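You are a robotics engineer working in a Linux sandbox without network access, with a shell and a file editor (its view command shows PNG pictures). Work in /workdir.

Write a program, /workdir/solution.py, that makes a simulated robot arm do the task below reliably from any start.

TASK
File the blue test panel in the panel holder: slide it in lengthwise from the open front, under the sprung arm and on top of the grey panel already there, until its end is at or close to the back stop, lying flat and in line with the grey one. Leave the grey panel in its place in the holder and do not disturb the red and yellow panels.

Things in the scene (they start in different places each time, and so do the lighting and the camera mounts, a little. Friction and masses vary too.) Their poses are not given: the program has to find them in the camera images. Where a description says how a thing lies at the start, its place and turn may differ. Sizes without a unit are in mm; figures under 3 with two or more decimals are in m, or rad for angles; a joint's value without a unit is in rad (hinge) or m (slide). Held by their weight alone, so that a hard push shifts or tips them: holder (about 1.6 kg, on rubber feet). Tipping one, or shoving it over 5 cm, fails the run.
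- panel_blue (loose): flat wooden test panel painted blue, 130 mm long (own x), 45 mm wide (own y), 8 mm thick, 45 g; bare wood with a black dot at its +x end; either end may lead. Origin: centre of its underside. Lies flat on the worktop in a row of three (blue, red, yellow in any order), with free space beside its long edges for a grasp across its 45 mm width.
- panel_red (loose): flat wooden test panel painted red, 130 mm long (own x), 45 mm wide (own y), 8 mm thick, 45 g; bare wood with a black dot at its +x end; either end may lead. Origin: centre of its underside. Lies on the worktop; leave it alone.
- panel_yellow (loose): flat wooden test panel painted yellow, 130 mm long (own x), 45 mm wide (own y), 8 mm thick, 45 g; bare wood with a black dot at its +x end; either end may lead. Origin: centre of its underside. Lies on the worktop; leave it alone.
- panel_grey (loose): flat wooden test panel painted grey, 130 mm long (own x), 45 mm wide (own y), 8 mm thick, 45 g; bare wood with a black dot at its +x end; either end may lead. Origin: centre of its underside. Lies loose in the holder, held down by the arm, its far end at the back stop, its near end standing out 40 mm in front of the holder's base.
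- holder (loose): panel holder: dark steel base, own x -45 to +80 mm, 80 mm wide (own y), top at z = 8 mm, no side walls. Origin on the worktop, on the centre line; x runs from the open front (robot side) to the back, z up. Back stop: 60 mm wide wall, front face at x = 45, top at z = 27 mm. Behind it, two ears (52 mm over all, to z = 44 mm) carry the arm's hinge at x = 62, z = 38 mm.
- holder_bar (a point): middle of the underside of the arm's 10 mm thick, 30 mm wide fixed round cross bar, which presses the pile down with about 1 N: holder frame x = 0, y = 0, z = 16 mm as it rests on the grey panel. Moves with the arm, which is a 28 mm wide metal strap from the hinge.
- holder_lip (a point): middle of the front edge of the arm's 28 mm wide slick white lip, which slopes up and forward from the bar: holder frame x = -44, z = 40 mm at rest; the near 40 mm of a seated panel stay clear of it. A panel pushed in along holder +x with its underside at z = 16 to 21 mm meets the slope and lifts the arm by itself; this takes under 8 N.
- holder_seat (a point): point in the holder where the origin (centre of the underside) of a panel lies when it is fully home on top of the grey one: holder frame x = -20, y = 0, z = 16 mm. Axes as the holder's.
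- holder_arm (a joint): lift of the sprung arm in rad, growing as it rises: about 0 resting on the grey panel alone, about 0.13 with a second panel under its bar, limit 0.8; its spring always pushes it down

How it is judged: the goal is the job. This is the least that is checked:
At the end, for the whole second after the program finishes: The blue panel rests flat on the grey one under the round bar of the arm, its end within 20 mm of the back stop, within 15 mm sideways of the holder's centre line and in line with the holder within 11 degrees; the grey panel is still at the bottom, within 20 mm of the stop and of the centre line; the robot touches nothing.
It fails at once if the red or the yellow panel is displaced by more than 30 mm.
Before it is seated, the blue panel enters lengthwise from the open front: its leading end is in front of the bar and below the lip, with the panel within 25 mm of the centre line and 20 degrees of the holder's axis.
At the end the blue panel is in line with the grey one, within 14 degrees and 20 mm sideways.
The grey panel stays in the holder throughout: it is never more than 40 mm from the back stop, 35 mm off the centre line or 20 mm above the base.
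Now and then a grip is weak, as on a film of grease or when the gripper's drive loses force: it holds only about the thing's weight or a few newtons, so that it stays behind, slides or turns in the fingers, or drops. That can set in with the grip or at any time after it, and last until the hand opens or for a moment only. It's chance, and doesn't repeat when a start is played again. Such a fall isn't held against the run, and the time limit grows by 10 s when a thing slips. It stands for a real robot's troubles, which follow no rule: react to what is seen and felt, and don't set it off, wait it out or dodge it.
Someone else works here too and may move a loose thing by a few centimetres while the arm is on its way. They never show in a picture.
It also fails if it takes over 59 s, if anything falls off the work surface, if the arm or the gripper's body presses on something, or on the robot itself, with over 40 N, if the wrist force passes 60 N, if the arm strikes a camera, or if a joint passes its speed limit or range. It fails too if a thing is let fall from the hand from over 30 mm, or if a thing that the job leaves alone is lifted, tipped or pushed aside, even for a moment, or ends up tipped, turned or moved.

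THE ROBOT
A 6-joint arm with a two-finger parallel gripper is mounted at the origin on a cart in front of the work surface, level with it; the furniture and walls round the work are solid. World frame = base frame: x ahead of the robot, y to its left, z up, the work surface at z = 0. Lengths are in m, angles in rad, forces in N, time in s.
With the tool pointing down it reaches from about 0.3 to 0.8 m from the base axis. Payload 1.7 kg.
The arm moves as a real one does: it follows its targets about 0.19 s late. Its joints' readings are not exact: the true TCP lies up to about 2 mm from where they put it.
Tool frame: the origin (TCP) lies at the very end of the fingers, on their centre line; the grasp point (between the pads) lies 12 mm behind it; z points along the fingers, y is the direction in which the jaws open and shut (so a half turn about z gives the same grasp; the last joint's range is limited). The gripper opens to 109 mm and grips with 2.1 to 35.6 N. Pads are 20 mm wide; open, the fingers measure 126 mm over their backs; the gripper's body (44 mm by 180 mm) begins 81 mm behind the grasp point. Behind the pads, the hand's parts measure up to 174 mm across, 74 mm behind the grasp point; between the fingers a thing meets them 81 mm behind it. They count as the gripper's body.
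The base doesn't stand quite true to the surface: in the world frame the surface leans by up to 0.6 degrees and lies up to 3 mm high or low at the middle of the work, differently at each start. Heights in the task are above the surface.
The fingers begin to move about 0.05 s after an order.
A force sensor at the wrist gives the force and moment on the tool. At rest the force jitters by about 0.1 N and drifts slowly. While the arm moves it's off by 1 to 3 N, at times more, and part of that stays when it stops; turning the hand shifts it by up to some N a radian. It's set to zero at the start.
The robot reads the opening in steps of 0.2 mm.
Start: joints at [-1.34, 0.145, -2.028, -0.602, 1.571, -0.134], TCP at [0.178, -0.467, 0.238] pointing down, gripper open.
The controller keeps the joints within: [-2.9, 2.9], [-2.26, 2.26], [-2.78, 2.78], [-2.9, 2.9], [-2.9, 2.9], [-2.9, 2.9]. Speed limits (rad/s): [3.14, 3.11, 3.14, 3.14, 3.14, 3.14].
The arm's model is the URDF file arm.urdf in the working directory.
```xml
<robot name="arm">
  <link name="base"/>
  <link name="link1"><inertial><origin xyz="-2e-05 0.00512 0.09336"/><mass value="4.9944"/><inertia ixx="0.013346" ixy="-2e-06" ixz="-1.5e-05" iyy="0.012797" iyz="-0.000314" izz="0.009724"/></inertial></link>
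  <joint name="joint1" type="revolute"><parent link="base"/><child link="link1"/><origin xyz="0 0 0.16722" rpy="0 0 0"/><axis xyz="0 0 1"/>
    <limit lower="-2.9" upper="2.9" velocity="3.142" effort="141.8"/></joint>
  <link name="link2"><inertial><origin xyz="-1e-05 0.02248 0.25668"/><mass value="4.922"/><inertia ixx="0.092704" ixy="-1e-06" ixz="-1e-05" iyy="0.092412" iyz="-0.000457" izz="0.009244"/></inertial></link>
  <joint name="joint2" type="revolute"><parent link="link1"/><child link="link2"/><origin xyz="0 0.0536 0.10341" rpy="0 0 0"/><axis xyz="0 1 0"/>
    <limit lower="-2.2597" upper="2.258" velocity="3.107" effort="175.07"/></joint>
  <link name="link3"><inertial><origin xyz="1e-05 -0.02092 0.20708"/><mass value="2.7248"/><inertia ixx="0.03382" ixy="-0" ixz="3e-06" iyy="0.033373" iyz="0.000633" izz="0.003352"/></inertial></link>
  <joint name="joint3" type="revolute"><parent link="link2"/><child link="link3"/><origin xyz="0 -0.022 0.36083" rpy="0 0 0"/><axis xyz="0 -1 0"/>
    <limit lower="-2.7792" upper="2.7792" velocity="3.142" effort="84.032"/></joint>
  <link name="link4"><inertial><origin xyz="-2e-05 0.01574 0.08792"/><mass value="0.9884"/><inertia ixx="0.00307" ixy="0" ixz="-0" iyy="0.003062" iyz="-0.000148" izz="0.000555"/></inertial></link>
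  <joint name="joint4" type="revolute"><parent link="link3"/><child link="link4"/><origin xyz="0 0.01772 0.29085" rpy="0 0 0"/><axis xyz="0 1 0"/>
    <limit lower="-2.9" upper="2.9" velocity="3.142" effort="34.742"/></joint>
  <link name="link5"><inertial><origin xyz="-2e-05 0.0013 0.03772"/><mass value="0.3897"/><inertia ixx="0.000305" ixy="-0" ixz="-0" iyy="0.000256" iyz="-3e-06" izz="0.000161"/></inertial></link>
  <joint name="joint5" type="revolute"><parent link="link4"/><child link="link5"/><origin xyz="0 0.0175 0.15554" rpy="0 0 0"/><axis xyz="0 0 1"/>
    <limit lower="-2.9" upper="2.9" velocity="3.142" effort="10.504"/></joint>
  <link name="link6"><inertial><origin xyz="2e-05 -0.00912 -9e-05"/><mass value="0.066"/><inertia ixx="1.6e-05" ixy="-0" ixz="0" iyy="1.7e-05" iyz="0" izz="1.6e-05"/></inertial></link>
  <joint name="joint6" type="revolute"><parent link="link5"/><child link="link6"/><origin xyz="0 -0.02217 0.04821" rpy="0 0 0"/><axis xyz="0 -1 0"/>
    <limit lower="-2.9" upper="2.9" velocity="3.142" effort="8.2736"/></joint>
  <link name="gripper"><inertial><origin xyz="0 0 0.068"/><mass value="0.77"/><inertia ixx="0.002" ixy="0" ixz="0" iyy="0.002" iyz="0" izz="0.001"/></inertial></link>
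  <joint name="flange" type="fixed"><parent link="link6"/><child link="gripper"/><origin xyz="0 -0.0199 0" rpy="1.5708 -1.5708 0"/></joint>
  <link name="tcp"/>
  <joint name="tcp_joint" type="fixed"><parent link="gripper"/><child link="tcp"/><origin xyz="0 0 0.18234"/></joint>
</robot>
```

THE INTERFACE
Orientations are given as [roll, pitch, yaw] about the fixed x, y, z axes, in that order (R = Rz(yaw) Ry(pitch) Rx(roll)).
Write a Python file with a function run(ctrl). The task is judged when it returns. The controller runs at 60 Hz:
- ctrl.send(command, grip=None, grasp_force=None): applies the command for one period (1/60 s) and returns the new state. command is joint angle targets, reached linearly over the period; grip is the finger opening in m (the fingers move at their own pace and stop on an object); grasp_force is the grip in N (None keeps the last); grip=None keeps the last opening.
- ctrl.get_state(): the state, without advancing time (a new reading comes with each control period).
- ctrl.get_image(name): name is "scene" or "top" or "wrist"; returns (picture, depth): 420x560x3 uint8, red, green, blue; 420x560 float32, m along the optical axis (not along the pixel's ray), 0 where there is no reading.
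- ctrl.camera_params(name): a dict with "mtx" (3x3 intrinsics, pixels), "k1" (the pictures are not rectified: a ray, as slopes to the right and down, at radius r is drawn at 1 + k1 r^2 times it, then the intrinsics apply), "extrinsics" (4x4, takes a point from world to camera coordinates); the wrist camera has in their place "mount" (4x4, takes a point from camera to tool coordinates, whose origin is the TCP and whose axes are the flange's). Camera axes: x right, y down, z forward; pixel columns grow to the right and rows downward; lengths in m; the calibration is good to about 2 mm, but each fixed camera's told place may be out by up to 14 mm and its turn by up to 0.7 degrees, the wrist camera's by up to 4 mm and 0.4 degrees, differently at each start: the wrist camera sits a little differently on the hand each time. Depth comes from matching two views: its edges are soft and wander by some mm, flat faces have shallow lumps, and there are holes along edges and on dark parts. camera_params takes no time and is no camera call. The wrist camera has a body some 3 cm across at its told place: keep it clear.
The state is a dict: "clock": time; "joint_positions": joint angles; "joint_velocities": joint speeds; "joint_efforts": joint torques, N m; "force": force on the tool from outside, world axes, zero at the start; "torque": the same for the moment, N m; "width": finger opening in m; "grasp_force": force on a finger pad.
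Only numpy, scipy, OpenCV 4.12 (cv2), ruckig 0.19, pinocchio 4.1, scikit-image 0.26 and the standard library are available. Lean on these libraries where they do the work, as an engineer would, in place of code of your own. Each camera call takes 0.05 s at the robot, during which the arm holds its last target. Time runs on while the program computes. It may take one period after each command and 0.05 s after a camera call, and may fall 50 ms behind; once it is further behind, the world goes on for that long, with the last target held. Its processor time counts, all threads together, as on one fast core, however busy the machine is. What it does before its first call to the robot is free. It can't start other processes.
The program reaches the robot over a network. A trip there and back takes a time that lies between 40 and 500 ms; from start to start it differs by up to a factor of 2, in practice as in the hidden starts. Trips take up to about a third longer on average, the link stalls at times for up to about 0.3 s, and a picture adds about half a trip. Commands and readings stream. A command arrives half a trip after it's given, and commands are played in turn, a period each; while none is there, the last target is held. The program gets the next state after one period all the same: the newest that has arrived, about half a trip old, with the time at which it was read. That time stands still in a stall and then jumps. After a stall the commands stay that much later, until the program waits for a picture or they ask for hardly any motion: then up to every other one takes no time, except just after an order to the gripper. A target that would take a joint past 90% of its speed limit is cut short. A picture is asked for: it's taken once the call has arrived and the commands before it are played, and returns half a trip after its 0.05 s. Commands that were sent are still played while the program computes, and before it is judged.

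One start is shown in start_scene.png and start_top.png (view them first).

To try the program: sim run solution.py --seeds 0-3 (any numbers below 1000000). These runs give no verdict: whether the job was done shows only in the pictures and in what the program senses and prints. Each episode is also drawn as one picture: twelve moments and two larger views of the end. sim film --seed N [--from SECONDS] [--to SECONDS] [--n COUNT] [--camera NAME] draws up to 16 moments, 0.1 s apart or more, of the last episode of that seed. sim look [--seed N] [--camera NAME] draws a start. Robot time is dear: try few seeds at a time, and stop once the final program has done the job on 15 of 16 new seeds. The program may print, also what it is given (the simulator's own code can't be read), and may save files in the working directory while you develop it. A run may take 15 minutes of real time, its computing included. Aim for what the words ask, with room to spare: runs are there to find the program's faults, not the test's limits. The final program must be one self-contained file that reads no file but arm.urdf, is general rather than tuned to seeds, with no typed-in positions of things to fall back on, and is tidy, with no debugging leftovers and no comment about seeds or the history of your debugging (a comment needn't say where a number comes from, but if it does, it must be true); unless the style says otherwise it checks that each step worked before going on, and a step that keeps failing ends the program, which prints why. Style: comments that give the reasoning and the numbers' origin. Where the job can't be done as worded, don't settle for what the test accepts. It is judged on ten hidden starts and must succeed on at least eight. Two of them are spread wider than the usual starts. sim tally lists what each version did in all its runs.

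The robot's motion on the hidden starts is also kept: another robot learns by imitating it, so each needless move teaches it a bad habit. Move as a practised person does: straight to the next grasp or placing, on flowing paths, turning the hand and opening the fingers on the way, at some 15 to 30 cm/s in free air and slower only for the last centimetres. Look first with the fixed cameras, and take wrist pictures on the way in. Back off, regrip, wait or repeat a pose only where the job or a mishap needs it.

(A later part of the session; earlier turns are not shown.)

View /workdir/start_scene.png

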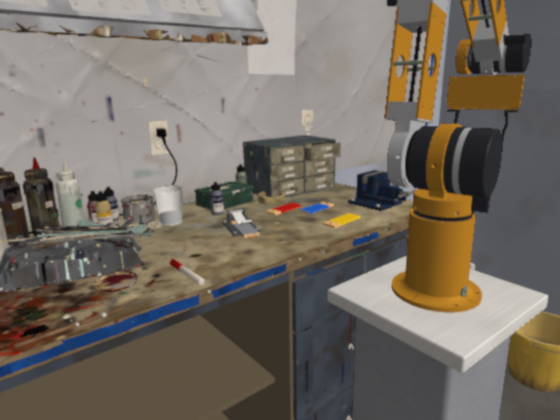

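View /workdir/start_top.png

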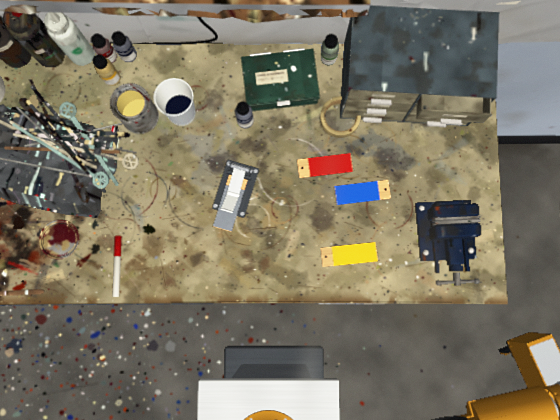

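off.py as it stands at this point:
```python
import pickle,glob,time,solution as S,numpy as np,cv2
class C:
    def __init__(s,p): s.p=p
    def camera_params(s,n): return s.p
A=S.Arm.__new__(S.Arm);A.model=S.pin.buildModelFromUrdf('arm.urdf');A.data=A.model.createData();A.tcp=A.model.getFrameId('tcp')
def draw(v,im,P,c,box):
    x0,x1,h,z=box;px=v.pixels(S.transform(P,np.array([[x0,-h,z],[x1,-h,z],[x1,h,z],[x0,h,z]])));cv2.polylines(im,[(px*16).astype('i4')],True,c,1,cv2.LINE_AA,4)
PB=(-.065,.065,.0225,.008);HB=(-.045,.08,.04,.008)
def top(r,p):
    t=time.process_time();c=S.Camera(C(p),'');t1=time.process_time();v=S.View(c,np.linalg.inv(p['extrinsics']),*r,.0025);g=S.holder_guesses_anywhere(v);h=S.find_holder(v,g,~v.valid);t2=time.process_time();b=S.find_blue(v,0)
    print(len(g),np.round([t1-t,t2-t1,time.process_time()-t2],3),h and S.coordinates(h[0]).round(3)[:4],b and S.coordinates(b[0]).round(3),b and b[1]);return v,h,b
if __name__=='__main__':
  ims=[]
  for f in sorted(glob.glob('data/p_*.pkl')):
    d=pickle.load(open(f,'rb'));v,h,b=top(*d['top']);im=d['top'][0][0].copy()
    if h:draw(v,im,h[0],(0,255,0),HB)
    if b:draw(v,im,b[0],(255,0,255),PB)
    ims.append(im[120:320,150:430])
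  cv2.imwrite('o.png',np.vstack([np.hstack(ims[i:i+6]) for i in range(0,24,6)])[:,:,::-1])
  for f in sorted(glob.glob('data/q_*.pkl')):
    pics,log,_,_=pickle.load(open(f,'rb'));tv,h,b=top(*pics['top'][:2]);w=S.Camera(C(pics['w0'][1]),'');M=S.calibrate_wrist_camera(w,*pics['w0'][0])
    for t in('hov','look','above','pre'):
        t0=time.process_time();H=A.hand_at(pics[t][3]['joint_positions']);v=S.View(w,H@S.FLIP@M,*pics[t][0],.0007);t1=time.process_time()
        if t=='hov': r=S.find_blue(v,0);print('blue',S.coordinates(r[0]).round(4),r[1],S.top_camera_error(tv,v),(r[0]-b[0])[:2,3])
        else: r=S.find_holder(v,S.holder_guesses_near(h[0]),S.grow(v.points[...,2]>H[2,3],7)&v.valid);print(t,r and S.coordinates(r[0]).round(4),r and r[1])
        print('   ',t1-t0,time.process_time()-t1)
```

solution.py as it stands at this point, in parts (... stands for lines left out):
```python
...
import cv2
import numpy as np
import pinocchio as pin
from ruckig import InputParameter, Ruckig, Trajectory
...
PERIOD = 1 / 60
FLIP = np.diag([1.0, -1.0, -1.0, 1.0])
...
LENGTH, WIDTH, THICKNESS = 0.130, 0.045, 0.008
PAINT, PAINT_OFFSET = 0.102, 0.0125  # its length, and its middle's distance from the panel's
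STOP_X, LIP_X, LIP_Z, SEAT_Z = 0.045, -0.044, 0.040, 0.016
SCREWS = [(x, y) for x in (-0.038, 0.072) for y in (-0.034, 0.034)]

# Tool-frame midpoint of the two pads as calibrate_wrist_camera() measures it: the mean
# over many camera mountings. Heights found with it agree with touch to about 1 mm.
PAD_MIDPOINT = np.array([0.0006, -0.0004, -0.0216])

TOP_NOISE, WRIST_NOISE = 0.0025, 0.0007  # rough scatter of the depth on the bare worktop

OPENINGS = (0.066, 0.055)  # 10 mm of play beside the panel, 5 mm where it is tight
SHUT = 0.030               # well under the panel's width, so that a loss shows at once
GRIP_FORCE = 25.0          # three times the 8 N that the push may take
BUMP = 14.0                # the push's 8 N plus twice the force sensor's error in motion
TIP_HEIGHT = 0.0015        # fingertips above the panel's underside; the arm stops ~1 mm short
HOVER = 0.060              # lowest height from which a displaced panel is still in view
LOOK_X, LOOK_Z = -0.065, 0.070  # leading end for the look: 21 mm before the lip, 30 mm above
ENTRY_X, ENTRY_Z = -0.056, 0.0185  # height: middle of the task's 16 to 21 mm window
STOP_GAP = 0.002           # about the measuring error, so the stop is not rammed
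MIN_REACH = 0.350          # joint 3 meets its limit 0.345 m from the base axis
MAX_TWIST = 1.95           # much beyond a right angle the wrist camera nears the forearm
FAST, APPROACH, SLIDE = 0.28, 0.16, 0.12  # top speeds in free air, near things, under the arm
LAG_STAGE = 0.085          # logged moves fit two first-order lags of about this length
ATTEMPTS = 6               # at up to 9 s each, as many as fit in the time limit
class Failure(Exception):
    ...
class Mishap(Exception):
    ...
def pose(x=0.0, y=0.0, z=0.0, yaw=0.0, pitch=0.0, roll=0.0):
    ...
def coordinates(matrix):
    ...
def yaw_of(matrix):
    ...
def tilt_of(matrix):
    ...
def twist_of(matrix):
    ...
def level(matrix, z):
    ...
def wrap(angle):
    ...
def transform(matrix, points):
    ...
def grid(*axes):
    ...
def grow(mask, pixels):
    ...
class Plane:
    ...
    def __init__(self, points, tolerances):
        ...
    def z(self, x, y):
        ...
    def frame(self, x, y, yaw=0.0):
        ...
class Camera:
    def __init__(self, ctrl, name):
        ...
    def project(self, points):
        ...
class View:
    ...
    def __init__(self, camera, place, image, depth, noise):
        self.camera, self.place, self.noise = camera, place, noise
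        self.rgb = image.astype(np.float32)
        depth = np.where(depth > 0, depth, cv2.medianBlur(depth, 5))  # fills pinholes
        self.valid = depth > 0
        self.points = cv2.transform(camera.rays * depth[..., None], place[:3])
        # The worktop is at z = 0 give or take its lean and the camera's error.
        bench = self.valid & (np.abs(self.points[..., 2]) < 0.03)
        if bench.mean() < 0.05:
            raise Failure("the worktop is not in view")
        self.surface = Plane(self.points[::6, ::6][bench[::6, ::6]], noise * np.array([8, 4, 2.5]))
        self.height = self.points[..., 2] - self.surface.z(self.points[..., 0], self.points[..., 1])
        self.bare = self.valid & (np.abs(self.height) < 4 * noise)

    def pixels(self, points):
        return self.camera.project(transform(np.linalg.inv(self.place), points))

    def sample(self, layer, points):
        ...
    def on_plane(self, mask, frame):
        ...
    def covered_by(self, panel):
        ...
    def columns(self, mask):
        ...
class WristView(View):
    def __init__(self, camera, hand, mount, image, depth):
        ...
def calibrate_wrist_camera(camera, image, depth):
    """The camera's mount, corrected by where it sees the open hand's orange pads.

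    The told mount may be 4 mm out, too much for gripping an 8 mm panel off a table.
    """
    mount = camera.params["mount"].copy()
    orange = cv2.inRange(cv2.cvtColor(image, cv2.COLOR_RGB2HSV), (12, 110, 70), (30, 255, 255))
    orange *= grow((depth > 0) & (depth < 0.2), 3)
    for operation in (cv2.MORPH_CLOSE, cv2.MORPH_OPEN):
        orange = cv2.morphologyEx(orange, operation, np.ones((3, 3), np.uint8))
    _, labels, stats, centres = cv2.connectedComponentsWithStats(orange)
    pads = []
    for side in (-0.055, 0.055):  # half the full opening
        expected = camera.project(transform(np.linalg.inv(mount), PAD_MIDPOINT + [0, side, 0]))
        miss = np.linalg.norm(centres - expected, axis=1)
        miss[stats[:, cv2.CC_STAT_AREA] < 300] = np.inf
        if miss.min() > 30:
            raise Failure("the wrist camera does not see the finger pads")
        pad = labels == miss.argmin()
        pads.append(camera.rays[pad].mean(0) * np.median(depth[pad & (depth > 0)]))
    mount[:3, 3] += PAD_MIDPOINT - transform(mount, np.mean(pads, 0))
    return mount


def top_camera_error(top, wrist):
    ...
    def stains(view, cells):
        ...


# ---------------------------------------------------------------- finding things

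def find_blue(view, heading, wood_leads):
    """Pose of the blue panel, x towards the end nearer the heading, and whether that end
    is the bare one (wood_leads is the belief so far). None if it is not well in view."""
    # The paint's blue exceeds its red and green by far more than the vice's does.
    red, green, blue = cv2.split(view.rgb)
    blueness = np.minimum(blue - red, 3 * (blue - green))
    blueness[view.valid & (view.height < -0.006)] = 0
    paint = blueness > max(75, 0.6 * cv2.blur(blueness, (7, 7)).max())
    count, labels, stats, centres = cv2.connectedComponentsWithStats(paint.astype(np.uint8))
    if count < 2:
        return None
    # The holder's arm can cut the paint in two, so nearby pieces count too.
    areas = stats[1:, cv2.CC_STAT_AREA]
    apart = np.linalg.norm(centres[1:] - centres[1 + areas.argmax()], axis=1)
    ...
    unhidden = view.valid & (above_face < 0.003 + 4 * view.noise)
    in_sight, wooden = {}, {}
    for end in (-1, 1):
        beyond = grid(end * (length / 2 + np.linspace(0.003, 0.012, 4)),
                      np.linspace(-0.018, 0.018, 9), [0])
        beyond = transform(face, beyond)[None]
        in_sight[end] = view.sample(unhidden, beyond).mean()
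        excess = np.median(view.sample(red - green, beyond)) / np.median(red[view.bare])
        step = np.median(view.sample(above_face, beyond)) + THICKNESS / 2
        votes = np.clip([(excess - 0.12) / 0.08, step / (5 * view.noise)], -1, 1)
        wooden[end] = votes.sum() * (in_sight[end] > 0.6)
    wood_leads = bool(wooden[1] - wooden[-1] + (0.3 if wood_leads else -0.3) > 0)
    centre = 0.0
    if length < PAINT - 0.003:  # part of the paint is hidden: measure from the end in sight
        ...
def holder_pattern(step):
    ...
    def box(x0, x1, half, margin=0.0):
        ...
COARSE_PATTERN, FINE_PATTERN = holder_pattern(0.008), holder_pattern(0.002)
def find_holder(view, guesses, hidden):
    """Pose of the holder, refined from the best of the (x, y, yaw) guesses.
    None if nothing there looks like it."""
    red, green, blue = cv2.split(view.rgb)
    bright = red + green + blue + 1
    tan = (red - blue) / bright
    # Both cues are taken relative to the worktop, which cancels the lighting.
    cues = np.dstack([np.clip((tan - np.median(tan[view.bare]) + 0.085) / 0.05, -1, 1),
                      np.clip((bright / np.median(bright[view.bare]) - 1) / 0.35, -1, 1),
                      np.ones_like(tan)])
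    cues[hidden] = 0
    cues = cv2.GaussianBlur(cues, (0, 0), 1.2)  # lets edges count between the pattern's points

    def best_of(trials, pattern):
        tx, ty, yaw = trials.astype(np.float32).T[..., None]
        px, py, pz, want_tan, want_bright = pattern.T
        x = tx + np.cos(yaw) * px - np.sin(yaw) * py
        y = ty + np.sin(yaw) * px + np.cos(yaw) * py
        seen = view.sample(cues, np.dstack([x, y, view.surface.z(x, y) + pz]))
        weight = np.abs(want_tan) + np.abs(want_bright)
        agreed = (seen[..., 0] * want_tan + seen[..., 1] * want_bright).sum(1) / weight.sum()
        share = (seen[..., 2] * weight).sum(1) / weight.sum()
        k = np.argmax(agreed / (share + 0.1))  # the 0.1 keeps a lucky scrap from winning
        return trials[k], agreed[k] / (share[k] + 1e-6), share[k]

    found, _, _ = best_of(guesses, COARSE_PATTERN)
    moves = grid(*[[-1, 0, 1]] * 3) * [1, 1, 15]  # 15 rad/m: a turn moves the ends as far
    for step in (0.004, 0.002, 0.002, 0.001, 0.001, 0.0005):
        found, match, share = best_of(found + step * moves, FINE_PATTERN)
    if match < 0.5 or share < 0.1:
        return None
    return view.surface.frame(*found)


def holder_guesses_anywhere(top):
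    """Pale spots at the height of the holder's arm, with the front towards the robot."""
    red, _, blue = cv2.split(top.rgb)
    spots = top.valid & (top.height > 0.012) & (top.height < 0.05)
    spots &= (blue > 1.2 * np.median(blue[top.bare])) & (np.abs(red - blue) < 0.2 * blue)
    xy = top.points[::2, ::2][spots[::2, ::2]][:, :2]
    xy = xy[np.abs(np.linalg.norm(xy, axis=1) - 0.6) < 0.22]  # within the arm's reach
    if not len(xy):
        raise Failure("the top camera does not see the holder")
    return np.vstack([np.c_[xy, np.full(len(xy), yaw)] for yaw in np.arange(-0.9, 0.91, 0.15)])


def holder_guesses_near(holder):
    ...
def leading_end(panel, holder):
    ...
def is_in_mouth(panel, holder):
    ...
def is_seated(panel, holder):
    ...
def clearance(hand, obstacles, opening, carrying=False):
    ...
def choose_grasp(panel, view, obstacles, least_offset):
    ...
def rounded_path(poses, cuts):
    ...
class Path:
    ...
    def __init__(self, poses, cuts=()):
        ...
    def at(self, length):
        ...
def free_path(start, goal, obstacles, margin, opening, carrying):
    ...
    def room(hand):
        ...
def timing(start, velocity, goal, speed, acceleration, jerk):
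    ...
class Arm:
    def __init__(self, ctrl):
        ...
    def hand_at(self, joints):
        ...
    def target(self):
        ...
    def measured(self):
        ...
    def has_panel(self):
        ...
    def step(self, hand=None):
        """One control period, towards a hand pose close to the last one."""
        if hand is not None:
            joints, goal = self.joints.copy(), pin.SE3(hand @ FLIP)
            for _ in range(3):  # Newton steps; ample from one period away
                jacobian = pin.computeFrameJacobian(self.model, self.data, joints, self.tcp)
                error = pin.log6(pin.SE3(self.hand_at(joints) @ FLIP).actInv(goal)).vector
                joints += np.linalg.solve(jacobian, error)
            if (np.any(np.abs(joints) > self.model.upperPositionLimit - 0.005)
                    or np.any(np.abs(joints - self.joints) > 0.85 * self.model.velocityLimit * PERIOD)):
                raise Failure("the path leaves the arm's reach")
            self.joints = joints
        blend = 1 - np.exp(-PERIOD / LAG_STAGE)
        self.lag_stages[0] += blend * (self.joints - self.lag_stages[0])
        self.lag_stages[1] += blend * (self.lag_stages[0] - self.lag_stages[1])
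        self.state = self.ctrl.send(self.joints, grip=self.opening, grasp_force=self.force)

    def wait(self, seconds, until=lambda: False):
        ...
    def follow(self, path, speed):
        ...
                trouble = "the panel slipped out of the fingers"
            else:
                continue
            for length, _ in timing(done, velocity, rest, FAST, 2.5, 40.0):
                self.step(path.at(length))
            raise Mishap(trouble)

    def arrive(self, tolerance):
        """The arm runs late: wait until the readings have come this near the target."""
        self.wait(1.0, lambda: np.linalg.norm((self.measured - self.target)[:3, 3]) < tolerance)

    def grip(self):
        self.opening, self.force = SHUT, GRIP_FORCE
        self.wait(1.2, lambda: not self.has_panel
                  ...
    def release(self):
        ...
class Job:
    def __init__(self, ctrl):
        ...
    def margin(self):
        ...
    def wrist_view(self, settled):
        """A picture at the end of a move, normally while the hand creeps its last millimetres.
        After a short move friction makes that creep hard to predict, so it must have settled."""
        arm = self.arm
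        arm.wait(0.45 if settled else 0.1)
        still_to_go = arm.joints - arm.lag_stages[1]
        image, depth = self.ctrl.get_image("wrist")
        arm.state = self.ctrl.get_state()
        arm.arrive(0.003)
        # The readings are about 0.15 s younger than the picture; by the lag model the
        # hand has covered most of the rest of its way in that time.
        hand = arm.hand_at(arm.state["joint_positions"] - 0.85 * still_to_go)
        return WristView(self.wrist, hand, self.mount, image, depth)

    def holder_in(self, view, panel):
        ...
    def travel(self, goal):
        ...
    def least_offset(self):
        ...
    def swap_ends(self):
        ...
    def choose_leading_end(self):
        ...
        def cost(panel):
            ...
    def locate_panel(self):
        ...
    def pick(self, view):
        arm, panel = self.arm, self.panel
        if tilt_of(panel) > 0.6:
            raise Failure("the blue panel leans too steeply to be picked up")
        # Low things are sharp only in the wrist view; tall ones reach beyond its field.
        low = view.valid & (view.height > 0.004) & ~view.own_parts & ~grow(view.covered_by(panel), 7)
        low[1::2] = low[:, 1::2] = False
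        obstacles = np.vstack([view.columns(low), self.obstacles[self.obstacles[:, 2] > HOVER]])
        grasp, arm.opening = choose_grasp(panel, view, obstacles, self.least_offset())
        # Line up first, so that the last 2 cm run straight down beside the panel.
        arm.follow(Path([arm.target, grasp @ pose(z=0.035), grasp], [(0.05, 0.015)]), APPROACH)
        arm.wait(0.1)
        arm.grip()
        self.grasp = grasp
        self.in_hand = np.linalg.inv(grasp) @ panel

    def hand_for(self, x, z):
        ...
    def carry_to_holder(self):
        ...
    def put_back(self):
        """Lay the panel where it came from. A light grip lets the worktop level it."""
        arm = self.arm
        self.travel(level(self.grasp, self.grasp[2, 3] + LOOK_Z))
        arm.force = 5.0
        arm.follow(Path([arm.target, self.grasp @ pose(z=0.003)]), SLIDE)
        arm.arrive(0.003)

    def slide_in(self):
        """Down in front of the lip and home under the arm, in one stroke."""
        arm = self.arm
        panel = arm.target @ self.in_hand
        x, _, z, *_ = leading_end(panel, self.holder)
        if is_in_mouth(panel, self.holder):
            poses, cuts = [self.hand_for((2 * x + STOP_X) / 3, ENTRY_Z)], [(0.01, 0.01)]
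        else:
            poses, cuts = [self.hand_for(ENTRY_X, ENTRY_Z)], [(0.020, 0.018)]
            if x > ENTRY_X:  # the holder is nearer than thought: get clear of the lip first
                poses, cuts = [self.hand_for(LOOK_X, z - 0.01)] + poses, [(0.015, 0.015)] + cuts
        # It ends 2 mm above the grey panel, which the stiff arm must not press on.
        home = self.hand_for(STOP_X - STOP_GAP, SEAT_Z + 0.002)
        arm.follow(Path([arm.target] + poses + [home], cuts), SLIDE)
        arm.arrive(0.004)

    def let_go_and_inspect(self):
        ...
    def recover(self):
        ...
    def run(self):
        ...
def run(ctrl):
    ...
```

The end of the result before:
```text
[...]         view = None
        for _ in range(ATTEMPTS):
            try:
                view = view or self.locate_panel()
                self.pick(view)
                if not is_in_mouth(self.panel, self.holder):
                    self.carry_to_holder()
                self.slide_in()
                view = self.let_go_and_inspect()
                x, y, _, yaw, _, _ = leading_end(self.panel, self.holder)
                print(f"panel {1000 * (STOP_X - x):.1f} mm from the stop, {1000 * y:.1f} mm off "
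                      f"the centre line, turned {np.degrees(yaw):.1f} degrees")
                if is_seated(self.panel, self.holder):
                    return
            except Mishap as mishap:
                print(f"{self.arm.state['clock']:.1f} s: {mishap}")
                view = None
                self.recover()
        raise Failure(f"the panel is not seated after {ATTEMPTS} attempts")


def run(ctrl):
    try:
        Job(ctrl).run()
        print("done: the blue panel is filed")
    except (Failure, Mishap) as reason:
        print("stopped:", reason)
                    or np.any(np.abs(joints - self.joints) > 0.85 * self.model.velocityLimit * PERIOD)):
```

```bash
cd /workdir; python - <<'E'
s=open('solution.py').read()
def R(a,b,n=1):
    global s
    assert s.count(a)==n,a; s=s.replace(a,b)
R("arm.arrive(0.003)","arm.arrive()",2);R("arm.arrive(0.004)","arm.arrive()")
R('''    def arrive(self, tolerance):
        """The arm runs late: wait until the readings have come this near the target."""''','''    def arrive(self):
        """Wait for the late-running arm; friction can leave it 3 mm off its target."""''')
R("< tolerance)\n\n    def grip","< 0.005)\n\n    def grip")
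R("# lowest height from which a displaced panel is still in view","# low, yet a panel moved by a few cm is still in the wrist view")
R('''            if (np.any(np.abs(joints) > self.model.upperPositionLimit - 0.005)
                    or np.any(np.abs(joints - self.joints) > 0.85 * self.model.velocityLimit * PERIOD)):
''','''            speeds = np.abs(joints - self.joints) / PERIOD
            if (np.any(np.abs(joints) > self.model.upperPositionLimit - 0.005)
                    or np.any(speeds > 0.85 * self.model.velocityLimit)):
''')
R("        arm.wait(0.1)\n        arm.grip()","        arm.wait(0.1)  # with the fingers' own travel, this covers the arm's lag\n        arm.grip()")
open('solution.py','w').write(s)
E
cat > stress.py <<'E'
import pickle,glob,numpy as np
from off import *
G=[(1,1,1),(.6,.6,.6),(1.4,1.4,1.4),(1.15,1,.8),(.85,1,1.2),(.9,1.1,.9),(.75,.65,.5),(1.2,1.3,1.5)]
def g(r,k): return (np.clip(r[0]*np.array(k),0,255).astype('u1'),r[1])
bad=0;worst=np.zeros((len(G),5))
for f in sorted(glob.glob('data/p_*.pkl')):
    d=pickle.load(open(f,'rb'));r,p=d['top'];c=S.Camera(C(p),'');w=S.Camera(C(d['wrist'][1]),'')
    for i,k in enumerate(G):
        try:
            v=S.View(c,np.linalg.inv(p['extrinsics']),*g(r,k),.0025);h=S.find_holder(v,S.holder_guesses_anywhere(v),~v.valid);b=S.find_blue(v,0,False);M=S.calibrate_wrist_camera(w,*g(d['wrist'][0],k))
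            o=[h[:2,3],b[0][:2,3],M[:3,3]]
        except Exception as e: print(f[-10:],k,repr(e),h is None,b is None);continue
        if i==0: ref=o
        worst[i,:3]=np.maximum(worst[i,:3],[np.linalg.norm(a-b)*1e3 for a,b in zip(o,ref)])
for f in sorted(glob.glob('data/r_2135[89]*.pkl')):
    log,pics=pickle.load(open(f,'rb'));w=S.Camera(C(pics[1][2]),'');M=S.calibrate_wrist_camera(w,*pics[1][1])
    for n,p in enumerate(pics[-3:]):
        H=A.hand_at(p[3]['joint_positions'])
        for i,k in enumerate(G):
            v=S.WristView(w,H,M,*g(p[1],k));b=S.find_blue(v,S.yaw_of(H),False if i==0 else wl)
            if not b: print(f,n,k,'no blue');continue
            if i==0: wl=b[1];rb=b[0]
            worst[i,3]=max(worst[i,3],np.linalg.norm((b[0]-rb)[:3,3])*1e3)
            if n:
                h=S.find_holder(v,S.holder_guesses_near(H@S.pose(x=.13 if n==1 else .065)),v.own_parts|S.grow(v.covered_by(b[0]),3))
                if h is None: print(f,n,k,'no holder');continue
                if i==0: rh=h
                worst[i,4]=max(worst[i,4],np.linalg.norm((h-rh)[:3,3])*1e3)
for k,x in zip(G,worst): print(k,x.round(1))
E
python stress.py
```

```text
835604.pkl (1.15, 1, 0.8) Failure('the top camera does not see the holder') False False
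835604.pkl (0.75, 0.65, 0.5) Failure('the top camera does not see the holder') False False
115602.pkl (1.15, 1, 0.8) Failure('the top camera does not see the holder') False False
115602.pkl (0.75, 0.65, 0.5) Failure('the top camera does not see the holder') False False
038262.pkl (1.15, 1, 0.8) Failure('the top camera does not see the holder') False False
038262.pkl (0.75, 0.65, 0.5) Failure('the top camera does not see the holder') False False
480326.pkl (1.15, 1, 0.8) TypeError("'NoneType' object is not subscriptable") True False
480326.pkl (0.75, 0.65, 0.5) TypeError("'NoneType' object is not subscriptable") True False
713362.pkl (1.15, 1, 0.8) TypeError("'NoneType' object is not subscriptable") True False
713362.pkl (0.75, 0.65, 0.5) TypeError("'NoneType' object is not subscriptable") True True
672228.pkl (1.15, 1, 0.8) TypeError("'NoneType' object is not subscriptable") True False
672228.pkl (0.75, 0.65, 0.5) TypeError("'NoneType' object is not subscriptable") True True
415667.pkl (1.15, 1, 0.8) Failure('the top camera does not see the holder') False False
415667.pkl (0.75, 0.65, 0.5) Failure('the top camera does not see the holder') False False
146994.pkl (1.4, 1.4, 1.4) TypeError("'NoneType' object is not subscriptable") False True
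146994.pkl (1.15, 1, 0.8) TypeError("'NoneType' object is not subscriptable") True False
146994.pkl (0.75, 0.65, 0.5) TypeError("'NoneType' object is not subscriptable") True True
146994.pkl (1.2, 1.3, 1.5) TypeError("'NoneType' object is not subscriptable") False True
619579.pkl (1.15, 1, 0.8) Failure('the top camera does not see the holder') False False
619579.pkl (0.75, 0.65, 0.5) Failure('the top camera does not see the holder') False False
169578.pkl (1.15, 1, 0.8) TypeError("'NoneType' object is not subscriptable") True False
169578.pkl (0.75, 0.65, 0.5) Failure('the top camera does not see the holder') False False
560649.pkl (1.15, 1, 0.8) Failure('the top camera does not see the holder') False False
560649.pkl (0.75, 0.65, 0.5) Failure('the top camera does not see the holder') False False
288714.pkl (1.15, 1, 0.8) TypeError("'NoneType' object is not subscriptable") True False
288714.pkl (0.75, 0.65, 0.5) TypeError("'NoneType' object is not subscriptable") True True
341082.pkl (1.4, 1.4, 1.4) TypeError("'NoneType' object is not subscriptable") False True
341082.pkl (1.15, 1, 0.8) Failure('the top camera does not see the holder') False True
341082.pkl (0.75, 0.65, 0.5) Failure('the top camera does not see the holder') False False
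341082.pkl (1.2, 1.3, 1.5) TypeError("'NoneType' object is not subscriptable") False True
958987.pkl (1.15, 1, 0.8) Failure('the top camera does not see the holder') False False
958987.pkl (0.75, 0.65, 0.5) Failure('the top camera does not see the holder') False False
273530.pkl (1.15, 1, 0.8) Failure('the top camera does not see the holder') False False
273530.pkl (0.75, 0.65, 0.5) Failure('the top camera does not see the holder') False False
519931.pkl (1.4, 1.4, 1.4) TypeError("'NoneType' object is not subscriptable") False True
519931.pkl (1.15, 1, 0.8) TypeError("'NoneType' object is not subscriptable") True True
519931.pkl (0.9, 1.1, 0.9) TypeError("'NoneType' object is not subscriptable") False True
519931.pkl (0.75, 0.65, 0.5) Failure('the top camera does not see the holder') False True
519931.pkl (1.2, 1.3, 1.5) TypeError("'NoneType' object is not subscriptable") False True
159638.pkl (1.15, 1, 0.8) Failure('the top camera does not see the holder') False False
159638.pkl (0.75, 0.65, 0.5) Failure('the top camera does not see the holder') False False
101842.pkl (1.15, 1, 0.8) TypeError("'NoneType' object is not subscriptable") True False
101842.pkl (0.75, 0.65, 0.5) TypeError("'NoneType' object is not subscriptable") True True
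116063.pkl (1.15, 1, 0.8) Failure('the top camera does not see the holder') False False
116063.pkl (0.75, 0.65, 0.5) Failure('the top camera does not see the holder') False False
543533.pkl (1.15, 1, 0.8) Failure('the top camera does not see the holder') False False
543533.pkl (0.75, 0.65, 0.5) Failure('the top camera does not see the holder') False False
249377.pkl (1.15, 1, 0.8) Failure('the top camera does not see the holder') False False
249377.pkl (0.75, 0.65, 0.5) Failure('the top camera does not see the holder') False False
675770.pkl (1.15, 1, 0.8) Failure('the top camera does not see the holder') False False
675770.pkl (0.75, 0.65, 0.5) Failure('the top camera does not see the holder') False False
778632.pkl (1.15, 1, 0.8) TypeError("'NoneType' object is not subscriptable") True False
778632.pkl (0.75, 0.65, 0.5) TypeError("'NoneType' object is not subscriptable") True False
790816.pkl (1.15, 1, 0.8) TypeError("'NoneType' object is not subscriptable") True False
790816.pkl (0.75, 0.65, 0.5) TypeError("'NoneType' object is not subscriptable") True True
data/r_213587545.pkl 0 (0.75, 0.65, 0.5) no blue
data/r_213587545.pkl 1 (0.75, 0.65, 0.5) no blue
data/r_213587545.pkl 2 (0.75, 0.65, 0.5) no blue
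data/r_213588172.pkl 0 (0.75, 0.65, 0.5) no blue
data/r_213588172.pkl 1 (0.75, 0.65, 0.5) no blue
data/r_213588172.pkl 2 (1.4, 1.4, 1.4) no blue
data/r_213588172.pkl 2 (0.75, 0.65, 0.5) no blue
data/r_213590971.pkl 2 (0.75, 0.65, 0.5) no blue
data/r_213592902.pkl 0 (0.75, 0.65, 0.5) no blue
data/r_213592902.pkl 1 (0.75, 0.65, 0.5) no blue
data/r_213592902.pkl 2 (0.75, 0.65, 0.5) no blue
data/r_213595629.pkl 0 (0.75, 0.65, 0.5) no blue
data/r_213595629.pkl 1 (0.75, 0.65, 0.5) no blue
data/r_213595629.pkl 2 (0.75, 0.65, 0.5) no blue
data/r_213595771.pkl 0 (0.75, 0.65, 0.5) no blue
data/r_213595771.pkl 1 (0.75, 0.65, 0.5) no blue
data/r_213595771.pkl 2 (0.75, 0.65, 0.5) no blue
data/r_213597771.pkl 0 (0.75, 0.65, 0.5) no blue
data/r_213597771.pkl 1 (0.75, 0.65, 0.5) no blue
data/r_213597771.pkl 2 (0.75, 0.65, 0.5) no blue
(1, 1, 1) [0. 0. 0. 0. 0.]
(0.6, 0.6, 0.6) [0.  2.4 0.7 0.4 0. ]
(1.4, 1.4, 1.4) [ 0.7 26.3  2.6  0.3  0.5]
(1.15, 1, 0.8) [0.  0.  0.  0.7 0.5]
(0.85, 1, 1.2) [0.5 1.  2.8 0.4 0.5]
(0.9, 1.1, 0.9) [ 0.  24.9  3.   0.1  0.5]
(0.75, 0.65, 0.5) [ 0.   0.   0.  30.1  0. ]
(1.2, 1.3, 1.5) [0.5 1.5 2.7 0.4 0.5]
```

```bash
cd /workdir; python - <<'E'
s=open('solution.py').read()
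def R(a,b,n=1):
    global s
    assert s.count(a)==n,a; s=s.replace(a,b)
R("        self.rgb = image.astype(np.float32)\n","")
R("< 4 * noise)\n\n    def pixels","""< 4 * noise)
        # Scaling the worktop to its usual colour takes out the light's strength and tint.
        worktop = np.median(image[::6, ::6][self.bare[::6, ::6]], 0)
        self.rgb = image * (WORKTOP_RGB / worktop).astype(np.float32)

    def pixels""")
R("TOP_NOISE, WRIST_NOISE = ","WORKTOP_RGB = np.array([155, 145, 110])  # typical of the pictures\nTOP_NOISE, WRIST_NOISE = ")
R("exceeds its red and green by far","exceeds its red by far")
R("np.minimum(blue - red, 3 * (blue - green))","blue - red")
R("max(75, 0.6","max(60, 0.6")
R("/ np.median(red[view.bare])","/ WORKTOP_RGB[0]")
R('''    # Both cues are taken relative to the worktop, which cancels the lighting.
    cues = np.dstack([np.clip((tan - np.median(tan[view.bare]) + 0.085) / 0.05, -1, 1),
                      np.clip((bright / np.median(bright[view.bare]) - 1) / 0.35, -1, 1),
''','''    # Tan is 0.11 on the worktop and about -0.04 on the holder's greys.
    cues = np.dstack([np.clip((tan - 0.025) / 0.05, -1, 1),
                      np.clip((bright / float(WORKTOP_RGB.sum()) - 1) / 0.35, -1, 1),
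''')
R("(blue > 1.2 * np.median(blue[top.bare])) & (np.abs(red - blue) < 0.2 * blue)","(blue > 1.2 * WORKTOP_RGB[2]) & (np.abs(red - blue) < 0.25 * blue)")
R("(12, 110, 70), (30, 255, 255)","(10, 110, 50), (38, 255, 255)")
open('solution.py','w').write(s)
E
sed -i 's/np.linalg.norm(a-b)\*1e3 for/np.linalg.norm((a-b)[-1 if len(a)==3 else 0:])*1e3 for/; s/if i==0: ref=o/if i==0: ref=o;MM.append(M[:3,3]-w.params["mount"][:3,3])/; s/^bad=0/MM=[]/' stress.py; echo 'print(np.mean(MM,0)*1e3)' >> stress.py; python stress.py; python off.py 2>&1 | head -24
```

```text
713362.pkl (1.2, 1.3, 1.5) TypeError("'NoneType' object is not subscriptable") True False
415667.pkl (1.2, 1.3, 1.5) TypeError("'NoneType' object is not subscriptable") True False
146994.pkl (1.2, 1.3, 1.5) TypeError("'NoneType' object is not subscriptable") True False
169578.pkl (1.2, 1.3, 1.5) TypeError("'NoneType' object is not subscriptable") True False
288714.pkl (1.2, 1.3, 1.5) TypeError("'NoneType' object is not subscriptable") True False
341082.pkl (1.2, 1.3, 1.5) TypeError("'NoneType' object is not subscriptable") True False
958987.pkl (1.2, 1.3, 1.5) TypeError("'NoneType' object is not subscriptable") True False
519931.pkl (1.2, 1.3, 1.5) TypeError("'NoneType' object is not subscriptable") True True
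159638.pkl (1.2, 1.3, 1.5) TypeError("'NoneType' object is not subscriptable") True False
543533.pkl (1.2, 1.3, 1.5) TypeError("'NoneType' object is not subscriptable") True False
790816.pkl (1.2, 1.3, 1.5) TypeError("'NoneType' object is not subscriptable") True False
data/r_213592902.pkl 2 (1.2, 1.3, 1.5) no blue
data/r_213595629.pkl 2 (1.2, 1.3, 1.5) no blue
(1, 1, 1) [0. 0. 0. 0. 0.]
(0.6, 0.6, 0.6) [0.  0.  0.1 0.  0. ]
(1.4, 1.4, 1.4) [ 0.7 26.3  2.6  0.3  0.5]
(1.15, 1, 0.8) [ 0.5 25.   4.6  0.   0.5]
(0.85, 1, 1.2) [0.5 1.  2.5 0.5 0.5]
(0.9, 1.1, 0.9) [0.  0.  0.1 0.  0. ]
(0.75, 0.65, 0.5) [0.  0.1 0.8 0.  0. ]
(1.2, 1.3, 1.5) [ 0.5 25.1  2.2 33.6  0.5]
[-0.04725103  0.35392082  0.00946319]
Traceback (most recent call last):
  File "/workdir/off.py", line 15, in <module>
    d=pickle.load(open(f,'rb'));v,h,b=top(*d['top']);im=d['top'][0][0].copy()
                                      ~~~^^^^^^^^^^^
  File "/workdir/off.py", line 10, in top
    t=time.process_time();c=S.Camera(C(p),'');t1=time.process_time();v=S.View(c,np.linalg.inv(p['extrinsics']),*r,.0025);g=S.holder_guesses_anywhere(v);h=S.find_holder(v,g,~v.valid);t2=time.process_time();b=S.find_blue(v,0)
                                                                                                                                                                                                               ~~~~~~~~~~~^^^^^
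TypeError: find_blue() missing 1 required positional argument: 'wood_leads'
```

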